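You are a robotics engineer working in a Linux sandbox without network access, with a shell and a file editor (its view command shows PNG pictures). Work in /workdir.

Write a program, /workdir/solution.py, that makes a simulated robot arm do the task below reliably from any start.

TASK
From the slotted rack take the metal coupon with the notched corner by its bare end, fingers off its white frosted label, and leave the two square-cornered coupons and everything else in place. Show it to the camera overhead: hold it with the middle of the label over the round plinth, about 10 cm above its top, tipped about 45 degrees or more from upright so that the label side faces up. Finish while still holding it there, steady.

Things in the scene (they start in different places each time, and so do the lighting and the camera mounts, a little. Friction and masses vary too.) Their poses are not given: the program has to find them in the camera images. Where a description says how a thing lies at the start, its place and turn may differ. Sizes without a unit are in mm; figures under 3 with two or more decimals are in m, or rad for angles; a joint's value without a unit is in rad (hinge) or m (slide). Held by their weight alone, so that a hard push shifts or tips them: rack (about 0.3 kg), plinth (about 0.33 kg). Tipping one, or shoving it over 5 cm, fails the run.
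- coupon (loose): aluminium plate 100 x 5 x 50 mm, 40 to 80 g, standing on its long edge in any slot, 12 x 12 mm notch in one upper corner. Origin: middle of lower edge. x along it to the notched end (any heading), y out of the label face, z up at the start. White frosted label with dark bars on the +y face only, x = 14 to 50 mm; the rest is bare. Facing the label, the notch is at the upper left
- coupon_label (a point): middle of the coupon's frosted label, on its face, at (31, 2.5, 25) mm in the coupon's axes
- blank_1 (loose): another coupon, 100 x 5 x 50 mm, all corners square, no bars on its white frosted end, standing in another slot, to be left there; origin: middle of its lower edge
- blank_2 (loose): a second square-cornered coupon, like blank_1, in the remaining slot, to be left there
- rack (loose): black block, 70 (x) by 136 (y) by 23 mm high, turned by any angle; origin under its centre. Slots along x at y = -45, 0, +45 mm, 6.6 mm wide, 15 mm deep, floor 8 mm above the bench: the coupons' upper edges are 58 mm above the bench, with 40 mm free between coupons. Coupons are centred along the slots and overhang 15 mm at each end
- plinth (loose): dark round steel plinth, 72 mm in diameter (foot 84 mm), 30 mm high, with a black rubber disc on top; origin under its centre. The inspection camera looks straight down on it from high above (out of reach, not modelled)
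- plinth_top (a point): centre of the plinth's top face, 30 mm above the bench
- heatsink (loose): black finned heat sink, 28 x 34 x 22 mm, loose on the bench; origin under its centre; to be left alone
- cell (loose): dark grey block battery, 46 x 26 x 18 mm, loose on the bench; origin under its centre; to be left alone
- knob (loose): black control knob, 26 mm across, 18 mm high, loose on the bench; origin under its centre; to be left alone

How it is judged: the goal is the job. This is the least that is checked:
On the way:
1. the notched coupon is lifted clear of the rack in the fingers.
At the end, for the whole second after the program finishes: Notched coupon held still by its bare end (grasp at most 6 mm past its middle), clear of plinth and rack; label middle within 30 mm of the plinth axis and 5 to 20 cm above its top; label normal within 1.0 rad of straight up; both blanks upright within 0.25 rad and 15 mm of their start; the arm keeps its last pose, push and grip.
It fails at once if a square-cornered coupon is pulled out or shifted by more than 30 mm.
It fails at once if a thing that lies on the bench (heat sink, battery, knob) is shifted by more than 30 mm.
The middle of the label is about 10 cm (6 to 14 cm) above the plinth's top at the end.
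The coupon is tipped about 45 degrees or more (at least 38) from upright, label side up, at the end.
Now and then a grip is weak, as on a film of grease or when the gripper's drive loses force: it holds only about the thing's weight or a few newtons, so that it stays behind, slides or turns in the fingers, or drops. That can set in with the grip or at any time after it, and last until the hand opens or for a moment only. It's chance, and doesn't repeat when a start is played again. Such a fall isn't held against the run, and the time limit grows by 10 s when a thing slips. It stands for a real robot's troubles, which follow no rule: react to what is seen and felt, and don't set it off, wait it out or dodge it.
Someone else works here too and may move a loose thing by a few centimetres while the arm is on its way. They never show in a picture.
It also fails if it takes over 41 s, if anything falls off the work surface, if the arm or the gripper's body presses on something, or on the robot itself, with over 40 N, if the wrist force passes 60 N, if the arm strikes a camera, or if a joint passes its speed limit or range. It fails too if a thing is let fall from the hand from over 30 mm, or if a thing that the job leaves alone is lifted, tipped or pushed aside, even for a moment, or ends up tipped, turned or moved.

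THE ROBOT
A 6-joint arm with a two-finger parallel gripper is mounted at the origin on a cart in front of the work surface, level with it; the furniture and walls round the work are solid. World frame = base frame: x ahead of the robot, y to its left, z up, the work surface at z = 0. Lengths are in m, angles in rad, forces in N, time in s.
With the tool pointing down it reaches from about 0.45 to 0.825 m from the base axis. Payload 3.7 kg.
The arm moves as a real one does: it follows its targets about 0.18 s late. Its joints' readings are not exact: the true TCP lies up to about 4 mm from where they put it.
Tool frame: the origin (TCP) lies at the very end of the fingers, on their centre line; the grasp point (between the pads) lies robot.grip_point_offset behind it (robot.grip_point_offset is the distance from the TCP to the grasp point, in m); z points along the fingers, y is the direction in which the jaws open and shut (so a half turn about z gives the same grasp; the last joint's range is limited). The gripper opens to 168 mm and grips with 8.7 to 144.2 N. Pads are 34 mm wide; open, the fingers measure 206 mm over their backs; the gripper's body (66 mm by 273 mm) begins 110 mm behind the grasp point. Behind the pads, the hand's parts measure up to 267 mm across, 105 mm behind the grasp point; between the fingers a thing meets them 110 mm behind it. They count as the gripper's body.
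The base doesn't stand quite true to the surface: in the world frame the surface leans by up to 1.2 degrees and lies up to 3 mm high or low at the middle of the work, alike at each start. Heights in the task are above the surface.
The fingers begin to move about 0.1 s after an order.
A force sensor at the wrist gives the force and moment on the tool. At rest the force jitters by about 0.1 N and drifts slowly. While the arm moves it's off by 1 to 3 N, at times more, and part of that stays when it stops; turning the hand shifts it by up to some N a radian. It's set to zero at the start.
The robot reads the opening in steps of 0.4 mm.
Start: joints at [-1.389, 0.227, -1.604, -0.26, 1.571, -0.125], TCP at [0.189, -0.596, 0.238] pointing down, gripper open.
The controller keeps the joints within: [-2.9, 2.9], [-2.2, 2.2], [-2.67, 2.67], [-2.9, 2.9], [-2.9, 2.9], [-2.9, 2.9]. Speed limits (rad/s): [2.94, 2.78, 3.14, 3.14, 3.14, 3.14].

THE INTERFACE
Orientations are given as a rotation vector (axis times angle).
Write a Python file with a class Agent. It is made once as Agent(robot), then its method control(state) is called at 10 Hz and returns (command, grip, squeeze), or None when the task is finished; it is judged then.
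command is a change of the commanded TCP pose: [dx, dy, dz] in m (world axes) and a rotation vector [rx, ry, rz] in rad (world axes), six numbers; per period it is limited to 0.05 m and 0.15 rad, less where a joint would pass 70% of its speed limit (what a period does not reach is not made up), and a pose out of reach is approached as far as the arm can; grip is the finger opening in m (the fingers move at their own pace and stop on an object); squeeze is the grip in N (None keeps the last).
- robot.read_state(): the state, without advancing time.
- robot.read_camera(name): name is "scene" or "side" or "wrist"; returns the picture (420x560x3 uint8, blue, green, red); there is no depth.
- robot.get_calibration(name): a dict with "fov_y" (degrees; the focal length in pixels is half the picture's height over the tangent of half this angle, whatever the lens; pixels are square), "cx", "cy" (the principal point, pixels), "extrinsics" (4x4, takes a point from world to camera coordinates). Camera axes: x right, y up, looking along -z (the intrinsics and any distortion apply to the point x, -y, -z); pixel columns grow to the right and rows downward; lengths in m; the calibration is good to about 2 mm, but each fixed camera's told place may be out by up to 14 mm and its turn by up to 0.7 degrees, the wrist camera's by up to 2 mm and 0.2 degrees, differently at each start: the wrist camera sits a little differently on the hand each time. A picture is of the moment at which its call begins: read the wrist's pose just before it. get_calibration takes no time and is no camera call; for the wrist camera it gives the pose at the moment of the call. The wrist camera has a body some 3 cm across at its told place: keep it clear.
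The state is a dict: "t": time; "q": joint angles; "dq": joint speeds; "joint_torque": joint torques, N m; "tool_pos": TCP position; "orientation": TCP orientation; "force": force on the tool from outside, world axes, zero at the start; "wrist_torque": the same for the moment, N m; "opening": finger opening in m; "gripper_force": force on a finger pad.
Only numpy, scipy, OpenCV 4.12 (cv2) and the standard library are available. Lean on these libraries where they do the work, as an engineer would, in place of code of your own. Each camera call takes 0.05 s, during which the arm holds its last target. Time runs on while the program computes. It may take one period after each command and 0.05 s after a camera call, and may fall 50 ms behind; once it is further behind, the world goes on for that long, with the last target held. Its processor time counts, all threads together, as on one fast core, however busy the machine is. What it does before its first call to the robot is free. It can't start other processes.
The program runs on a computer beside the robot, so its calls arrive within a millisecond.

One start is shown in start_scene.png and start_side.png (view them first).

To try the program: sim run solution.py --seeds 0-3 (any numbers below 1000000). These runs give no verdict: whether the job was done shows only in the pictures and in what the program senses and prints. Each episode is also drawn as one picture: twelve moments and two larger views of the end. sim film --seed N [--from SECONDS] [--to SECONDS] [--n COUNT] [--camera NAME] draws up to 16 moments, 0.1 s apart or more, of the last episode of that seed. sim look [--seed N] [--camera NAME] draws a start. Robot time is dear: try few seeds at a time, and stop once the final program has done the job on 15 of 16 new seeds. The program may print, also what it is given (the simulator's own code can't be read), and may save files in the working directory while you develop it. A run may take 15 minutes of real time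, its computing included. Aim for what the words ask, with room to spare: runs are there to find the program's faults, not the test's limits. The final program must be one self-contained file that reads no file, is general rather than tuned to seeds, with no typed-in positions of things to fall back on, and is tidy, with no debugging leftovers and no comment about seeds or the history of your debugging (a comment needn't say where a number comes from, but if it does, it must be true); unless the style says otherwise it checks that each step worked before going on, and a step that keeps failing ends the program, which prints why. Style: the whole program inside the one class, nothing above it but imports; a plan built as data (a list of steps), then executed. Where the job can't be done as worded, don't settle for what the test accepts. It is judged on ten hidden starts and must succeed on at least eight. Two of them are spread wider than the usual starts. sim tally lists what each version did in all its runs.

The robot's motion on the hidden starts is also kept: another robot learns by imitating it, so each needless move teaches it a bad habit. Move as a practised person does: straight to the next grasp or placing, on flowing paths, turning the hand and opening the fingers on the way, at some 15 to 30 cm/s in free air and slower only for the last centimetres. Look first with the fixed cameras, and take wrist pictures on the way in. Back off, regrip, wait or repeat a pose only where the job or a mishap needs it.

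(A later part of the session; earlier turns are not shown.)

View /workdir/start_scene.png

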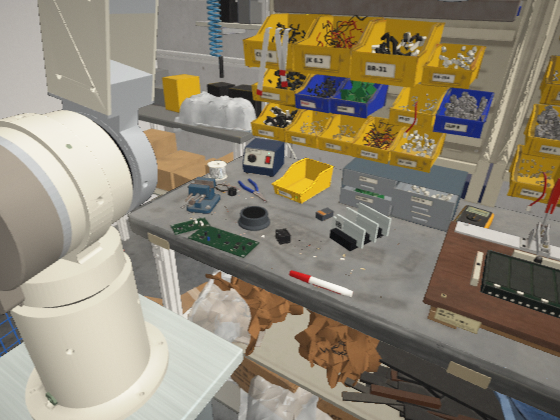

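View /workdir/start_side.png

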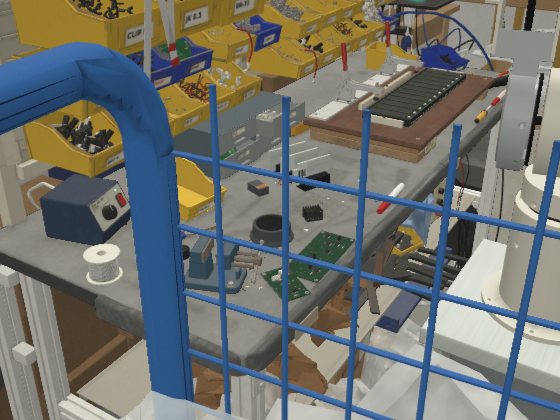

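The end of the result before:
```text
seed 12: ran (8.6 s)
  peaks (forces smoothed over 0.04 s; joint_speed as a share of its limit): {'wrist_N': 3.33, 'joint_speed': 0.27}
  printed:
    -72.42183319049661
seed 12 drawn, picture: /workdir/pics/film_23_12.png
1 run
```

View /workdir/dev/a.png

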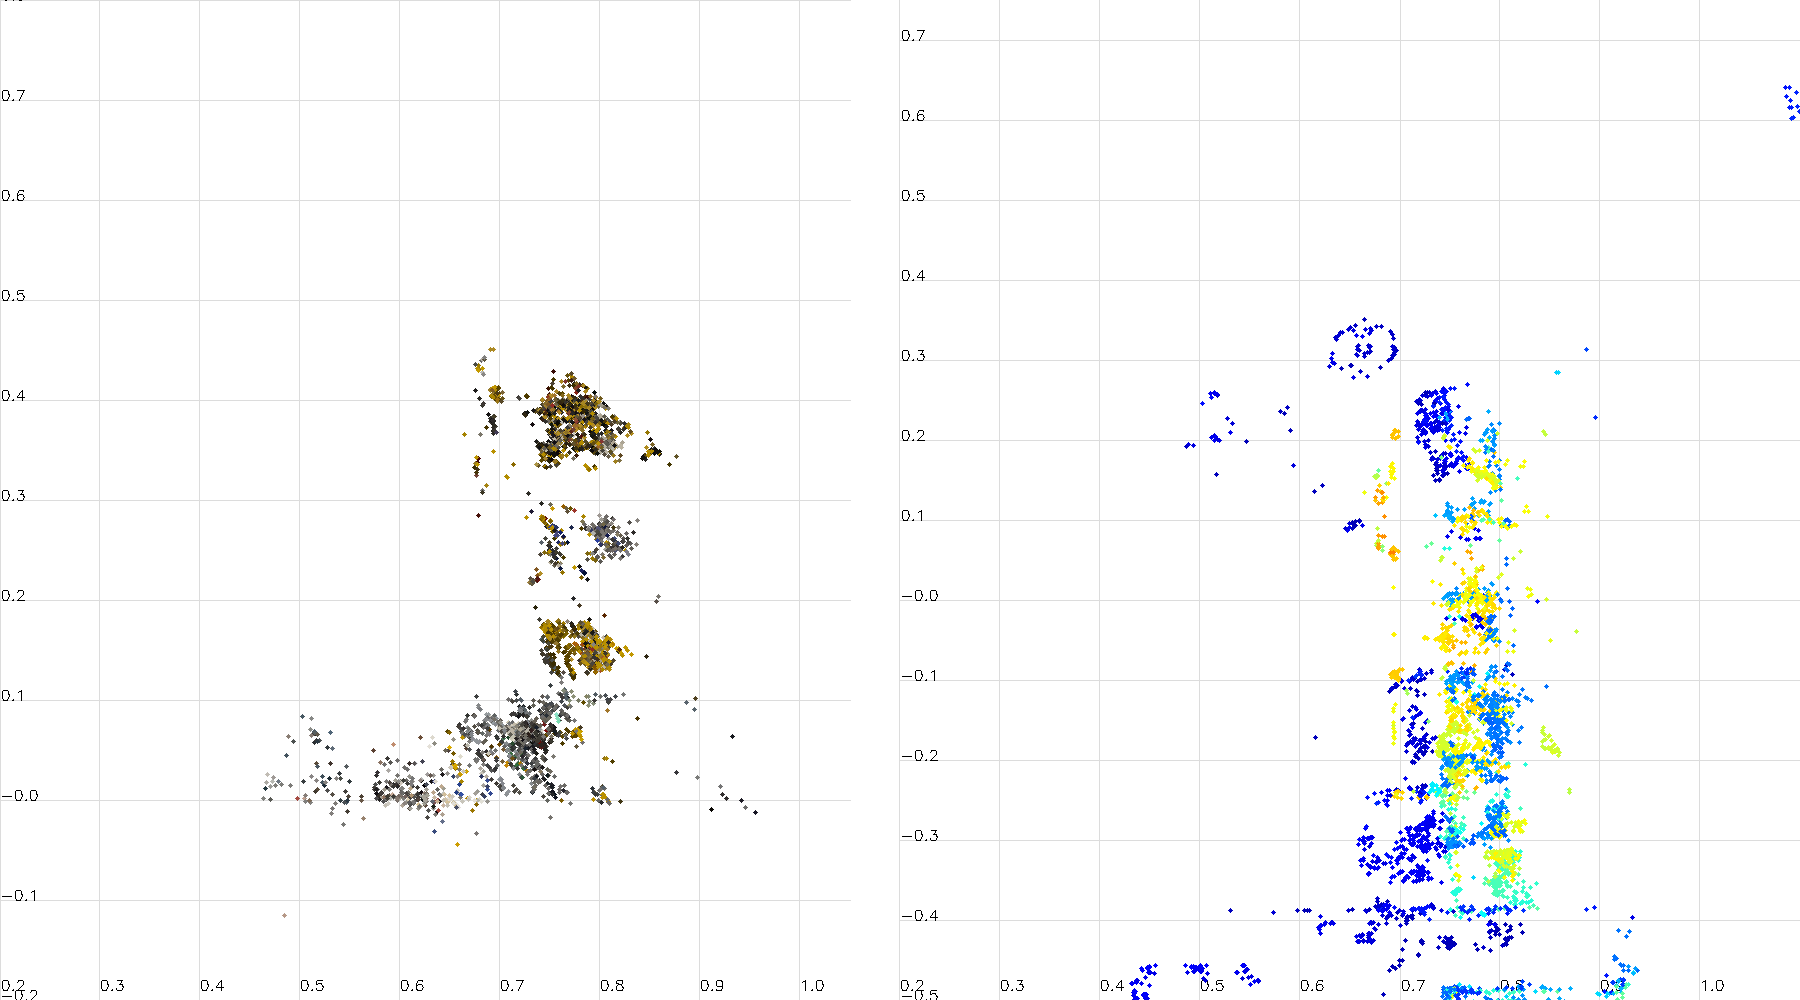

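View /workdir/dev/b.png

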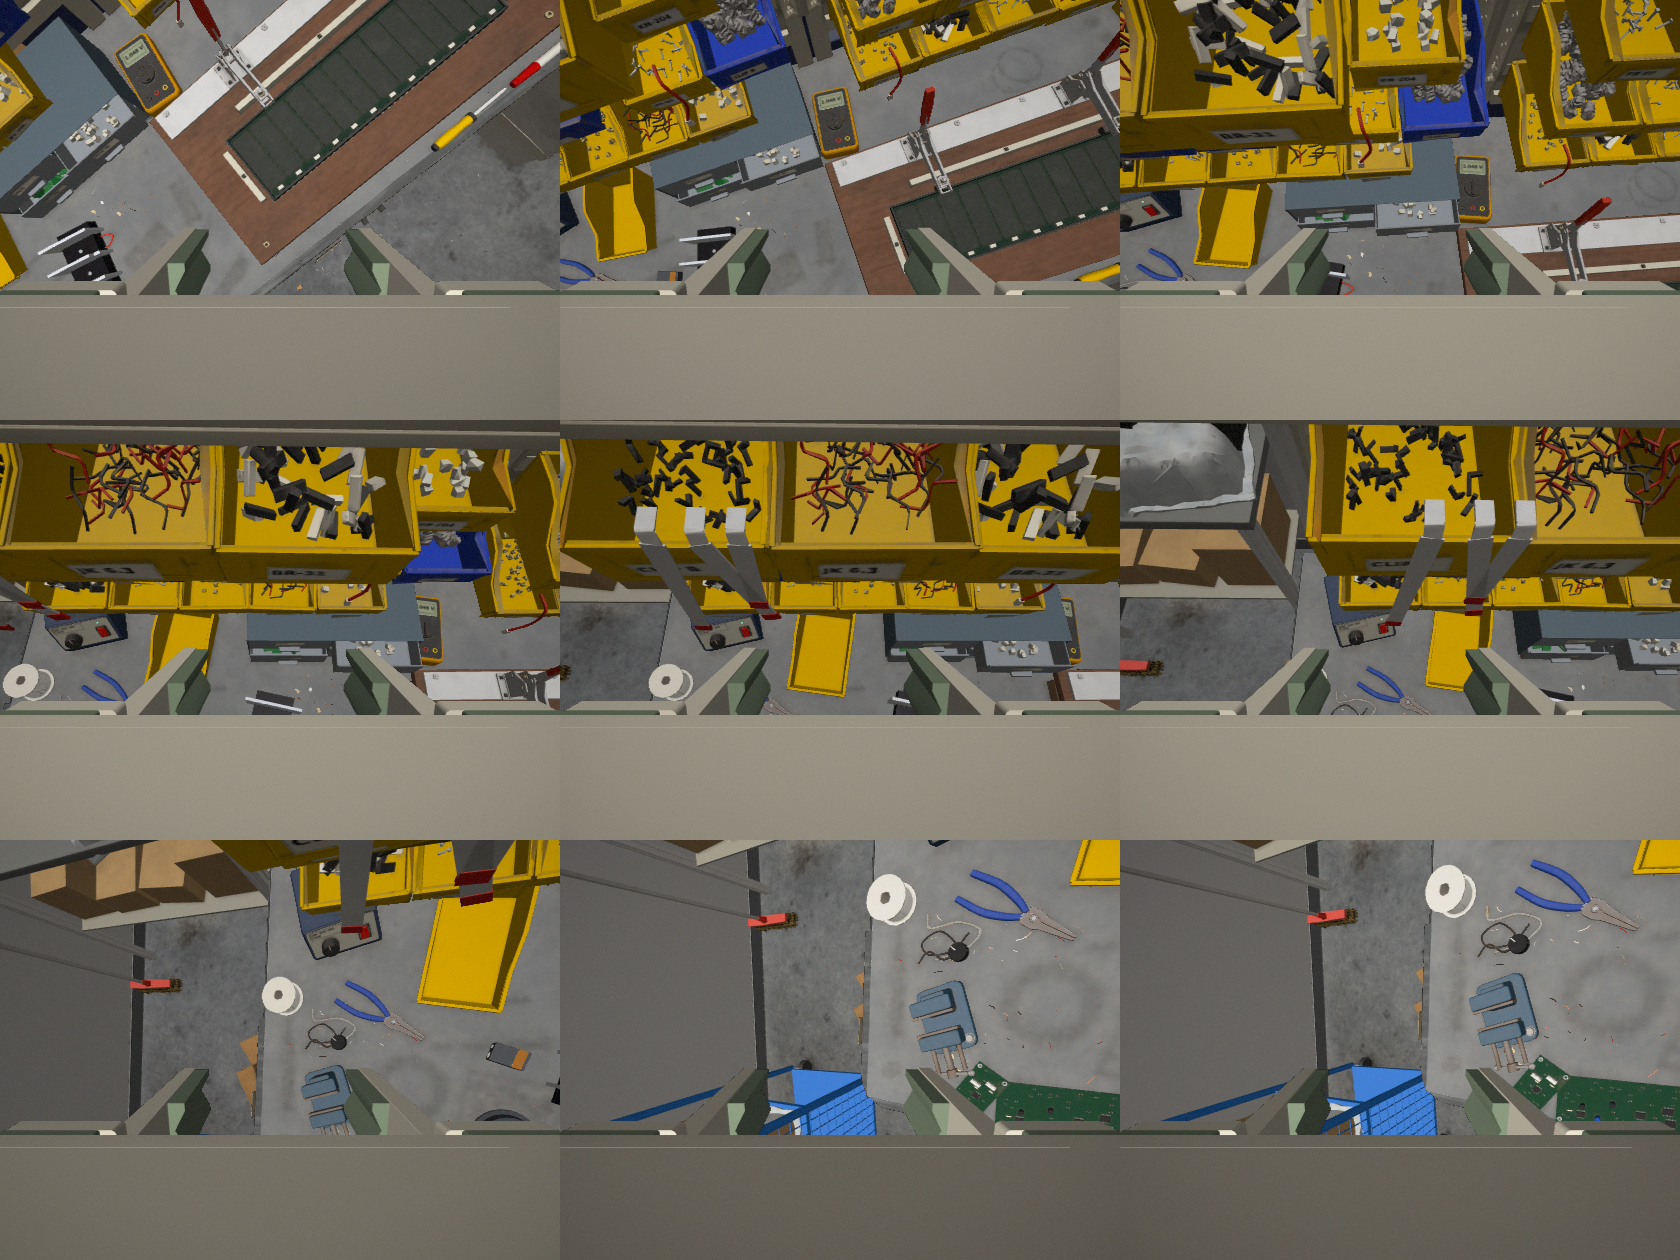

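```bash
cd /workdir; cat > dev/vis.py <<'E'
import cv2
import numpy as np
from scipy.optimize import least_squares
from scipy.spatial.transform import Rotation


class Agent:
    SLOTS = (-0.045, 0.0, 0.045)
    RACK_TOP, EDGE_TOP, SLOT_FLOOR = 0.023, 0.058, 0.008
    PLINTH_TOP = 0.030
    BENCH = np.array([[0.33, -0.38], [0.70, 0.22]])

    # ---- pictures
    def make_view(self, name, picture, calibration, state):
        focal = picture.shape[0] / 2 / np.tan(np.radians(calibration["fov_y"]) / 2)
        lens = np.array([[focal, 0, -calibration["cx"]], [0, -focal, -calibration["cy"]], [0, 0, -1]])
        extrinsics = np.asarray(calibration["extrinsics"])
        colour = picture.astype(np.float32)
        view = {"name": name, "P": lens @ extrinsics[:3], "eye": np.linalg.inv(extrinsics)[:3, 3], "focal": focal,
                "colour": colour, "grey": cv2.cvtColor(colour, cv2.COLOR_BGR2GRAY),
                "tool": self.frame(state["tool_pos"], Rotation.from_rotvec(state["orientation"]).as_matrix())}
        hidden = np.zeros(picture.shape[:2], np.uint8)
        if name == "side":
            hidden = cv2.dilate(np.uint8(colour[..., 0] > 1.45 * colour[..., 2] + 5), np.ones((3, 3), np.uint8))
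        gap = state["opening"] / 2
        parts = [((-.019, gap - .001, -.122), (.019, gap + .021, .002)), ((-.019, -gap - .021, -.122), (.019, -gap + .001, .002)),
                 ((-.035, -.137, -.135), (.035, .137, -.119))]
        for low, high in parts:
            corners = self.apply(view["tool"], self.corners(low, high))
            if (self.apply(view["P"], corners)[:, 2] > 0.02).all():
                cv2.fillConvexPoly(hidden, cv2.convexHull(np.int32(self.project(view, corners))), 1)
        view["clear"] = np.float32(hidden == 0)
        return view

    @staticmethod
    def frame(position, rotation):
        pose = np.eye(4)
        pose[:3, :3], pose[:3, 3] = rotation, position
        return pose

    def flat_frame(self, x, y, z, yaw):
        c, s = np.cos(yaw), np.sin(yaw)
        return self.frame((x, y, z), [[c, -s, 0], [s, c, 0], [0, 0, 1]])

    @staticmethod
    def apply(matrix, points):
        return np.asarray(points) @ matrix[:3, :3].T + matrix[:3, 3]

    @staticmethod
    def grid(xs, ys, zs):
        return np.stack(np.meshgrid(xs, ys, zs, indexing="ij"), -1).reshape(-1, 3).astype(float)

    def corners(self, low, high):
        return self.grid(*zip(low, high))

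    def project(self, view, points):
        rays = self.apply(view["P"], points)
        return rays[..., :2] / np.maximum(rays[..., 2:], 1e-3)

    @staticmethod
    def sample(image, pixels):
        flat = np.float32(pixels).reshape(-1, pixels.shape[-2], 2)
        return cv2.remap(image, flat, None, cv2.INTER_LINEAR).reshape(pixels.shape[:-1] + image.shape[2:])

    @staticmethod
    def blocked(points, eye, boxes):
        """Which points have one of the axis-aligned boxes between them and the eye."""
        boxes = np.asarray(boxes)
        rays = (eye - points)[:, None, None] + 1e-12
        hits = (boxes[None] - points[:, None, None]) / rays
        enter, leave = hits.min(2).max(2), hits.max(2).min(2)
        return ((leave > np.maximum(enter, 0) + 1e-4)).any(1)

    def top_down(self, view, low, high, z, cell):
        size = tuple(int(n) for n in np.round((high - low) / cell) + 1)
        plane = np.array([[cell, 0, low[0]], [0, cell, low[1]], [0, 0, z], [0, 0, 1]])
        colour, clear = (cv2.warpPerspective(view[k], view["P"] @ plane, size, flags=cv2.INTER_LINEAR | cv2.WARP_INVERSE_MAP) for k in ("colour", "clear"))
        clear = clear > 0.99
        if clear.sum() < 50:
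            return np.ones(clear.shape, np.float32), np.ones(clear.shape, np.float32), clear
        colour = colour / np.median(colour[clear][::7], axis=0)
        b, g, r = cv2.split(colour)
        top, bottom = cv2.max(cv2.max(b, g), r), cv2.min(cv2.min(b, g), r)
        return bottom, top + 2 * (top - bottom), clear

    @staticmethod
    def mean_under(image, offsets, cell):
        reach = int(np.abs(offsets).max() / cell) + 1
        kernel = np.zeros((2 * reach + 1,) * 2, np.float32)
        cells = np.round(offsets[:, :2] / cell).astype(int) + reach
        np.add.at(kernel, (cells[:, 1], cells[:, 0]), 1 / len(offsets))
        return cv2.filter2D(np.float32(image), -1, kernel, borderType=cv2.BORDER_CONSTANT)

    def rack_boxes(self):
        return [((-.035, -.068, 0), (.035, .068, self.RACK_TOP))] + [((-.05, y - .0025, self.SLOT_FLOOR), (.05, y + .0025, self.EDGE_TOP)) for y in self.SLOTS]

    def search_rack(self, view, low, high, yaws):
        cell, margin = 0.0025, 0.075
        low, high = low - margin, high + margin
        light, _, clear = self.top_down(view, low, high, self.EDGE_TOP, cell)
        light[~clear] = 1
        ridge = np.clip(cv2.morphologyEx(light, cv2.MORPH_TOPHAT, np.ones((5, 5), np.uint8)) / 0.25, 0, 1) * np.clip((light - 1.05) / .15, 0, 1)
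        _, shade, clear = self.top_down(view, low, high, self.RACK_TOP, cell)
        dark = np.clip((0.8 - shade) / 0.25, 0, 1) * clear
        bars = self.grid(np.linspace(-.048, .048, 40), self.SLOTS, [0])
        beyond = self.grid([-.06, -.056, .056, .06], self.SLOTS, [0])
        block = self.grid(np.linspace(-.03, .03, 9), [-.064, -.058, -.052, -.036, -.028, -.02, -.01, .01, .02, .028, .036, .052, .058, .064], [self.RACK_TOP + 1e-3])
        best = (-1, None)
        rim = int(margin / cell)
        for yaw in yaws:
            pose = self.flat_frame(*(low + high) / 2, 0, yaw)
            turn = pose[:3, :3].T
            open_top = block[~self.blocked(block, self.apply(np.linalg.inv(pose), view["eye"]), self.rack_boxes()[1:])]
            score = self.mean_under(ridge, bars @ turn, cell) + 0.5 * self.mean_under(dark, open_top @ turn, cell)
            _, peak, _, at = cv2.minMaxLoc(score[rim:-rim, rim:-rim])
            if peak > best[0]:
                best = (peak, np.r_[low + (np.array(at) + rim) * cell, 0, yaw])
        return best

    def find_edges(self, view, points, outward, along, sign, reach):
        """Image edges near the projected model points: where they are, their normals and their strength."""
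        pixels = self.project(view, points)
        tangent = self.project(view, points + 1e-3 * along) - pixels
        normal = tangent[:, ::-1] * (1, -1) / np.linalg.norm(tangent, axis=1, keepdims=True)
        normal *= np.sign(np.sum(normal * (self.project(view, points + 1e-3 * outward) - pixels), 1))[:, None]
        steps = np.arange(-reach - 1, reach + 1.01, 0.5)
        line = pixels[:, None] + steps[:, None] * normal[:, None]
        profile = self.sample(view["grey"], line)
        slope = (profile[:, :-3] - profile[:, 3:])
        slope = np.where(sign[:, None] == 0, np.abs(slope), slope * sign[:, None])
        at = np.argmax(slope[:, 1:-1], 1) + 1
        before, peak, after = (slope[np.arange(len(at)), at + k] for k in (-1, 0, 1))
        shift = steps[at] + 0.75 + 0.25 * (after - before) / np.maximum(2 * peak - before - after, 1e-3)
        clear = self.sample(view["clear"], line).min(1) > 0.99
        found = clear & (peak > 10) & (peak >= before) & (peak >= after)
        return pixels + shift[:, None] * normal, normal, np.where(found, np.minimum(peak / 40, 1), 0), clear

    def rack_edges(self, eye, notch):
        """Edge samples seen from the eye (rack axes): point, outward, along, bright inside (+1) or dark (-1), slot."""
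        rows = []
        for slot, y in enumerate(self.SLOTS):
            for s in (-1, 1):
                rows += [(x, y + s * .0025, self.EDGE_TOP, 0, s, 0, 1, 0, 0, 1, slot) for x in np.linspace(-.035, .035, 11)]
                z = self.EDGE_TOP - (0.012 if notch == (slot, s) else 0)
                rows += [(s * .05, y + d, z, s, 0, 0, 0, 1, 0, 1, slot) for d in (-.001, -.0003, .0003, .001)]
        for s in (-1, 1):
            z = 0 if s * eye[0] > .035 else self.RACK_TOP
            rows += [(s * .035, y, z, s, 0, 0, 0, 1, 0, -1, -1) for y in (-.063, -.055, -.034, -.026, -.018, -.01, .01, .018, .026, .034, .055, .063)]
            z = 0 if s * eye[1] > .068 else self.RACK_TOP
            rows += [(x, s * .068, z, 0, s, 0, 1, 0, 0, -1, -1) for x in np.linspace(-.028, .028, 8)]
        rows = np.array(rows)
        rows = rows[~self.blocked(rows[:, :3] + 1e-4 * rows[:, 3:6] + (0, 0, 1e-4), eye, [b for i, b in enumerate(self.rack_boxes())]) | (rows[:, 10] >= 0)]
        return rows[:, :3], rows[:, 3:6], rows[:, 6:9], rows[:, 9], rows[:, 10]

    def fit_rack(self, view, rack, notch, height_trust):
        """Refine (x, y, z, yaw) on the picture's edges; also the share of the model's edges that then fit."""
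        start = rack.copy()
        scale = view["focal"] / np.linalg.norm(view["eye"] - rack[:3])
        for reach in (max(2.0, round(scale * 0.004)), 2.0, 1.5):
            pose = self.flat_frame(*rack)
            points, outward, along, sign, _ = self.rack_edges(self.apply(np.linalg.inv(pose), view["eye"]), notch)
            edges, normal, weight, clear = self.find_edges(view, self.apply(pose, points), outward @ pose[:3, :3].T, along @ pose[:3, :3].T, sign, reach)

            def misfit(p):
                return np.sum((self.project(view, self.apply(self.flat_frame(*p), points)) - edges) * normal, 1)

            rack = least_squares(lambda p: np.r_[misfit(p) * weight, (p - start) * (20, 20, height_trust, 1)], rack, loss="soft_l1", f_scale=0.4,
                                 x_scale=(1e-3, 1e-3, 1e-3, .02), max_nfev=8, xtol=1e-4, ftol=1e-3).x
        good = (weight > 0) & (np.abs(misfit(rack)) < 0.9)
        return rack, good.sum() / max(clear.sum(), 1), clear.mean()

    def notch_votes(self, view, rack):
        """For each slot and end, how much better a notch explains the picture than a square corner does."""
        pose = self.flat_frame(*rack)
        eye = self.apply(np.linalg.inv(pose), view["eye"])
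        votes = np.zeros((3, 2))
        for slot, y in enumerate(self.SLOTS):
            for k, end in enumerate((-1, 1)):
                xs, ys = end * np.linspace(.0395, .0485, 7), y + np.array([-.001, 0, .001])
                top, floor = self.grid(xs, ys, [self.EDGE_TOP]), self.grid(xs, ys, [self.EDGE_TOP - .012])
                plain = self.grid(end * np.linspace(.01, .034, 7), ys, [self.EDGE_TOP])
                pixels = self.project(view, self.apply(pose, np.stack([top, floor, plain])))
                grey, clear = self.sample(view["grey"], pixels), self.sample(view["clear"], pixels) > 0.99
                if clear[2].sum() < 5:
                    continue
                lit = np.clip(1 - (1 - grey / np.median(grey[2][clear[2]])) / 0.2, 0, 1) * 2 - 1
                # the ray through a top sample, where it meets the floor's level, and the other way round
                through = eye + (top - eye) * (floor[0, 2] - eye[2]) / (top[0, 2] - eye[2])
                back = eye + (floor - eye) * (top[0, 2] - eye[2]) / (floor[0, 2] - eye[2])
                off_floor = (np.abs(through[:, 1] - y) > .0035) | (end * through[:, 0] > .051) | (end * through[:, 0] < .037)
                off_top = (np.abs(back[:, 1] - y) > .0035) | (end * back[:, 0] > .051)
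                off_top &= ~self.blocked(floor, eye, [((-.038, y - .0025, 0), (.038, y + .0025, self.EDGE_TOP))])
                votes[slot, k] = (np.sum(lit[1] * (off_top & clear[1])) - np.sum(lit[0] * (off_floor & clear[0]))) / len(top)
        return votes

    def search_plinth(self, view, low, high):
        cell, margin = 0.002, 0.08
        low, high = low - margin, high + margin
        _, shade, clear = self.top_down(view, low, high, self.PLINTH_TOP, cell)
        dark = np.clip((0.9 - shade) / 0.25, 0, 1) * clear
        lean = (view["eye"][:2] - (low + high) / 2) * self.PLINTH_TOP / view["eye"][2]
        spots = self.grid(np.arange(-.11, .11, .004), np.arange(-.11, .11, .004), [0])[:, :2]
        outside = np.minimum(np.linalg.norm(spots, axis=1) - .036, np.linalg.norm(spots - lean, axis=1) - .042 * (1 - self.PLINTH_TOP / view["eye"][2]))
        disc, ring = spots[np.linalg.norm(spots, axis=1) < .031], spots[(outside > .001) & (outside < .009)]
        (inner, inner_seen), (outer, outer_seen) = ([self.mean_under(image, part, cell) for image in (dark, clear)] for part in (disc, ring))
        score = inner / np.maximum(inner_seen, 0.4) - (outer + np.maximum(0.4 - outer_seen, 0)) / np.maximum(outer_seen, 0.4)
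        rim = int(margin / cell)
        _, peak, _, at = cv2.minMaxLoc(score[rim:-rim, rim:-rim])
        return peak, low + (np.array(at) + rim) * cell
E
cat > dev/t1.py <<'E'
import sys;sys.path.insert(0,'dev')
from vis import *
import pickle,glob,time
cv2.setNumThreads(1)
np.set_printoptions(precision=3,suppress=True,linewidth=200)
A=Agent()
for i,f in enumerate(sorted(glob.glob('dev/start_*'))):
    d=pickle.load(open(f,'rb'))
    for n in ('scene','side'):
        t=time.time();v=A.make_view(n,*d[n],d['state'])
        s,r=A.search_rack(v,*A.BENCH,np.radians(np.arange(0,180,6)));t1=time.time()
        r2,g,c=A.fit_rack(v,r,None,3000);t2=time.time()
        ps,p=A.search_plinth(v,*A.BENCH)
        print(i,n[:4],'%.2f'%s,r2,'%.2f %.2f'%(g,c),A.notch_votes(v,r2).ravel().round(1),'%.2f'%ps,p,np.array([t1-t,t2-t1,time.time()-t2]))
for f in glob.glob('dev/survey_*'):
  log,pics=pickle.load(open(f,'rb'));r=np.array([.5,-.19,0,2.5]);p0=np.array([.5,.06])
  for n,im,c,st in pics:
    if n!='wrist':continue
    v=A.make_view(n,im,c,st)
    s,r1=A.search_rack(v,r[:2]-.05,r[:2]+.05,np.radians(np.arange(0,180,6)));r2,g,cl=A.fit_rack(v,r1,(2,1),100);ps,p=A.search_plinth(v,p0-.06,p0+.06)
    print('%.2f %.2f'%(st['t'],s),r2*[1e3,1e3,1e3,57.3],'%.2f %.2f'%(g,cl),A.notch_votes(v,r2).ravel().round(1),'%.2f'%ps,p,A.apply(np.linalg.inv(v['tool']),v['eye'])*1e3)
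E
python3 dev/t1.py
```

```text
0 scen 1.37 [ 0.499 -0.181 -0.     0.582] 0.96 1.00 [ 1.6 -0.7 -1.7 -0.9 -1.3 -0.9] 0.87 [0.502 0.06 ] [0.199 0.008 0.028]
0 side 0.82 [ 0.473 -0.122 -0.     0.6  ] 0.54 0.63 [ 1.7 -1.  -1.4 -0.5 -0.9  0. ] 0.90 [ 0.428 -0.052] [0.186 0.006 0.026]
1 scen 1.37 [ 0.513 -0.215 -0.     0.424] 0.90 1.00 [-1.6  1.  -1.7 -0.6 -1.4 -0.8] 0.88 [0.502 0.072] [0.184 0.006 0.026]
1 side 1.00 [ 0.534 -0.233  0.     0.427] 0.95 0.72 [-1.6  1.4 -1.7  0.  -1.9  0. ] 0.86 [0.524 0.066] [0.182 0.007 0.026]
2 scen 1.32 [ 0.484 -0.172 -0.     0.671] 0.89 1.00 [ 1.2 -0.9 -1.9 -0.9 -1.4 -0.8] 0.93 [ 0.534 -0.01 ] [0.181 0.007 0.025]
2 side 0.71 [ 0.514 -0.133 -0.     0.708] 0.70 0.80 [ 0.9  0.  -0.9  0.1 -0.  -0.5] 0.87 [0.55  0.008] [0.182 0.007 0.024]
3 scen 1.40 [ 0.479 -0.29  -0.     2.736] 0.89 1.00 [-1.2 -1.5 -1.   1.5 -1.2 -1.6] 0.92 [ 0.556 -0.046] [0.182 0.007 0.025]
3 side 1.05 [ 0.474 -0.274 -0.     2.742] 0.84 0.78 [-1.2  0.   0.   1.4 -0.4 -1.2] 0.84 [ 0.482 -0.198] [0.183 0.007 0.025]
4 scen 1.39 [ 0.554 -0.241 -0.     0.294] 0.95 1.00 [-1.7 -0.1  1.4 -0.5 -1.  -0.7] 0.93 [0.542 0.002] [0.182 0.006 0.026]
4 side 0.97 [ 0.55  -0.208 -0.     0.295] 0.67 0.86 [ 0.  -0.6  0.  -1.7 -1.1 -1.9] 0.84 [ 0.518 -0.126] [0.18  0.008 0.027]
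5 scen 1.39 [ 0.555 -0.212 -0.     2.045] 0.91 1.00 [ 1.3 -1.9 -1.9 -1.4 -1.6 -1.6] 0.87 [0.52  0.076] [0.182 0.007 0.025]
5 side 1.02 [ 0.556 -0.191 -0.     2.057] 0.94 0.64 [ 0.   0.  -0.5 -0.8 -0.2 -1.3] 0.79 [0.524 0.086] [0.18  0.008 0.026]
6 scen 1.40 [ 0.598 -0.164  0.     2.845] 0.87 1.00 [ 1.1 -1.3 -1.4 -1.4 -1.2 -0.9] 0.95 [ 0.498 -0.006] [0.182 0.006 0.026]
6 side 1.35 [ 0.588 -0.179  0.     2.851] 1.00 0.88 [ 1.3 -1.3 -1.6 -1.7 -1.8  0. ] 0.77 [0.472 0.002] [0.184 0.008 0.026]
7 scen 1.38 [ 0.527 -0.115 -0.     1.441] 0.94 1.00 [-1.7 -1.6 -1.6 -1.7  1.5 -1.4] 0.87 [0.468 0.062] [0.174 0.006 0.025]
7 side 0.58 [ 0.54  -0.085 -0.     1.459] 0.53 0.45 [-1.4  0.  -0.   0.   0.8 -0.7] 0.73 [0.474 0.084] [0.175 0.008 0.025]
8 scen 1.46 [ 0.481 -0.133 -0.     2.193] 0.96 1.00 [-0.8 -1.9 -1.8 -1.9 -1.6  1.7] 0.91 [0.53 0.01] [0.18  0.006 0.025]
8 side 0.92 [ 0.469 -0.14   0.     2.202] 1.00 0.58 [-0.7  0.  -0.7 -0.1 -0.6  1. ] 0.74 [ 0.41 -0.12] [0.174 0.006 0.024]
9 scen 1.47 [ 0.534 -0.238  0.     1.59 ] 0.94 1.00 [-1.6 -1.8 -1.7  1.8 -1.9 -1.8] 0.95 [ 0.438 -0.066] [0.171 0.006 0.024]
9 side 0.77 [ 0.521 -0.169 -0.     1.687] 0.54 0.78 [-0.8  0.   0.   0.  -0.5  0. ] 0.67 [ 0.468 -0.126] [0.169 0.007 0.025]
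10 scen 1.33 [ 0.571 -0.188  0.     1.295] 0.91 1.00 [ 1.6 -1.6 -1.7 -1.9 -1.8 -1.3] 0.91 [0.542 0.02 ] [0.173 0.006 0.024]
10 side 0.65 [ 0.548 -0.151 -0.     1.301] 0.54 0.52 [ 0.4  0.  -1.   0.  -0.4  0. ] 0.72 [ 0.48  -0.112] [0.172 0.007 0.025]
11 scen 1.41 [ 0.44  -0.148 -0.     0.513] 0.89 1.00 [-1.5 -0.1 -1.6 -0.5  1.2 -0.6] 0.92 [0.55  0.012] [0.177 0.006 0.024]
11 side 0.37 [ 0.486 -0.142 -0.     0.525] 0.95 0.40 [-0.3  0.  -1.   0.   0.   0. ] 0.70 [0.598 0.02 ] [0.172 0.006 0.025]
12 scen 1.44 [ 0.564 -0.133 -0.     1.336] 0.95 1.00 [-1.8 -1.6  1.7 -1.7 -1.6 -1.4] 0.94 [ 0.452 -0.034] [0.176 0.007 0.024]
12 side 1.27 [ 0.586 -0.116 -0.     1.364] 0.95 0.74 [-1.4 -1.8  1.4  0.  -1.5 -1.5] 0.80 [0.454 0.008] [0.171 0.007 0.023]
13 scen 1.47 [ 0.47  -0.298 -0.     1.804] 0.96 1.00 [-1.6 -1.8  1.9 -1.7 -1.8 -1.7] 0.93 [ 0.546 -0.028] [0.171 0.006 0.024]
13 side 1.15 [ 0.467 -0.284 -0.     1.815] 0.92 0.80 [ 0.  -1.7  0.9 -1.4  0.  -1.4] 0.75 [ 0.538 -0.022] [0.172 0.007 0.026]
14 scen 1.29 [ 0.557 -0.2    0.     2.746] 0.96 1.00 [-1.2 -0.8 -1.3 -1.3 -1.4  1.5] 0.97 [ 0.502 -0.042] [0.172 0.006 0.024]
14 side 0.98 [ 0.57  -0.194 -0.     2.76 ] 0.94 0.70 [-1.6  0.  -0.1 -1.7 -1.   1.6] 0.85 [ 0.512 -0.046] [0.169 0.006 0.025]
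15 scen 1.28 [ 0.481 -0.23  -0.     0.545] 0.87 1.00 [ 0.8 -0.5 -1.9 -0.6 -1.2 -0.4] 0.94 [ 0.558 -0.018] [0.171 0.006 0.025]
15 side 1.14 [ 0.495 -0.18  -0.     0.582] 0.61 0.84 [-1.4 -0.2 -0.4 -0.1  0.   0.1] 0.96 [ 0.442 -0.11 ] [0.171 0.006 0.024]
16 scen 1.35 [ 0.464 -0.259 -0.     1.736] 0.76 1.00 [-1.  -1.3  1.3 -1.7 -1.1 -1.6] 0.91 [ 0.482 -0.066] [0.172 0.007 0.024]
16 side 1.23 [ 0.496 -0.266 -0.     1.794] 0.95 0.83 [-0.2 -1.6  0.9 -1.3 -0.6  0. ] 0.89 [ 0.486 -0.044] [0.171 0.006 0.025]
17 scen 1.38 [ 0.531 -0.173 -0.     0.383] 0.89 1.00 [-1.7 -0.5 -1.6 -0.8  1.2 -0.6] 0.94 [ 0.476 -0.04 ] [0.174 0.006 0.024]
17 side 1.23 [ 0.525 -0.13  -0.     0.403] 0.71 0.81 [-0.6 -1.2  0.  -1.7  0.  -1.8] 0.74 [0.468 0.   ] [0.172 0.006 0.024]
18 scen 1.39 [ 0.557 -0.26  -0.     2.046] 0.95 1.00 [-0.9 -2.  -1.8 -1.7  1.9 -1.8] 0.91 [ 0.54  -0.082] [0.178 0.007 0.026]
18 side 1.07 [ 0.555 -0.278  0.     2.066] 0.96 0.74 [-0.6 -1.3  0.   0.   1.  -1.4] 0.86 [ 0.538 -0.106] [0.172 0.007 0.023]
19 scen 1.42 [ 0.456 -0.098 -0.     0.803] 0.86 1.00 [-1.8 -0.5  1.4 -0.4 -1.2 -0.7] 0.85 [0.498 0.09 ] [0.182 0.006 0.025]
19 side 0.96 [ 0.498 -0.08  -0.     0.816] 0.83 0.56 [ 0.  -1.4 -0.3 -0.1 -0.3 -0. ] 0.92 [ 0.434 -0.016] [0.175 0.008 0.025]
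0.30 0.00 [ 450. -240.    0.    0.] 0.00 0.00 [0. 0. 0. 0. 0. 0.] -1.00 [0.44 0.  ] [  81.266   -2.843 -220.086]
0.65 0.00 [ 527.5   -197.5      0.     108.008] 0.00 0.00 [0. 0. 0. 0. 0. 0.] -1.00 [0.44 0.  ] [  81.268   -2.841 -220.082]
1.00 0.28 [ 497.768 -168.016   -4.87    35.054] 1.00 0.11 [0. 0. 0. 0. 0. 0.] -1.00 [0.44 0.  ] [  81.267   -2.843 -220.078]
1.35 0.62 [ 524.513 -205.162   -6.825   34.828] 0.48 0.69 [-0.  -0.5  2.  -1.7  0.   0. ] -1.00 [0.44 0.  ] [  81.267   -2.842 -220.079]
1.70 0.93 [ 497.992 -170.404   -4.895   34.844] 0.94 0.65 [ 2.  -1.7  0.  -1.7  0.   0. ] -0.44 [0.548 0.   ] [  81.267   -2.844 -220.084]
2.05 1.41 [ 497.941 -171.852   -3.54    34.885] 0.83 0.93 [ 1.3 -1.3 -2.  -1.8 -1.1 -1.7] 0.00 [0.556 0.006] [  81.267   -2.845 -220.083]
2.40 1.39 [ 498.184 -172.103   -4.023   34.997] 0.88 0.98 [ 0.  -0.1 -1.3 -1.3 -2.  -1.9] 1.00 [0.49  0.066] [  81.267   -2.842 -220.085]
2.75 1.30 [ 498.396 -172.533   -4.176   35.048] 0.83 0.86 [ 0.   0.   0.  -0.7  0.  -1.7] 0.97 [0.49  0.066] [  81.268   -2.843 -220.082]
3.10 1.26 [ 498.492 -172.825   -5.39    35.204] 0.88 0.84 [ 0.   0.  -0.2  0.   0.  -1.3] 0.97 [0.49  0.064] [  81.268   -2.844 -220.079]
3.45 1.26 [ 498.569 -172.948   -5.233   35.136] 0.88 0.81 [ 0.   0.  -0.2  0.   0.  -1.3] 0.98 [0.492 0.064] [  81.269   -2.847 -220.079]
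3.80 1.17 [ 498.556 -172.926   -5.734   35.131] 0.83 0.77 [ 0.3  0.   0.   0.   0.  -0.7] 0.97 [0.492 0.064] [  81.267   -2.844 -220.082]
4.15 1.15 [ 498.643 -173.111   -6.979   35.187] 0.82 0.80 [ 0.8 -0.7 -0.4  0.   0.   0. ] 0.96 [0.49  0.064] [  81.268   -2.845 -220.079]
4.50 1.37 [ 498.633 -173.841   -8.538   35.315] 0.84 0.91 [ 1.4 -1.7 -0.8 -0.9  0.  -0.3] 0.94 [0.492 0.062] [  81.267   -2.844 -220.083]
4.85 1.32 [ 504.89  -169.211   -6.912   34.972] 0.55 0.95 [-0.3 -0.6 -0.4 -0.1  0.  -0.1] 0.95 [0.492 0.064] [  81.267   -2.842 -220.085]
5.20 0.62 [ 500.279 -172.907   -3.958   35.022] 0.91 0.36 [ 0.   0.   0.  -0.1  0.  -0.1] 0.97 [0.492 0.064] [  81.267   -2.841 -220.082]
5.55 0.16 [ 503.806 -171.799    1.636   34.296] 0.62 0.10 [0. 0. 0. 0. 0. 0.] 0.97 [0.492 0.064] [  81.268   -2.843 -220.08 ]
5.90 0.12 [ 518.298 -161.494    2.791   33.368] 0.25 0.16 [0. 0. 0. 0. 0. 0.] 0.96 [0.494 0.064] [  81.268   -2.846 -220.081]
6.35 0.13 [ 532.565 -152.434    4.149   34.546] 0.22 0.21 [0. 0. 0. 0. 0. 0.] 0.97 [0.492 0.064] [  81.268   -2.845 -220.08 ]
6.70 0.04 [ 537.5   -190.      -0.      18.001] 0.00 0.13 [0. 0. 0. 0. 0. 0.] 0.97 [0.492 0.064] [  81.268   -2.841 -220.081]
7.05 0.03 [ 535.275 -146.421   -0.032   63.042] 0.10 0.24 [0. 0. 0. 0. 0. 0.] 0.40 [0.51  0.054] [  81.267   -2.844 -220.08 ]
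7.40 0.03 [ 531.555 -139.596   -0.017   66.829] 0.12 0.07 [0. 0. 0. 0. 0. 0.] 0.35 [0.488 0.074] [  81.269   -2.844 -220.083]
7.75 0.03 [ 532.5   -140.       0.      66.005] 0.00 0.07 [0. 0. 0. 0. 0. 0.] 0.57 [0.494 0.07 ] [  81.267   -2.845 -220.081]
```

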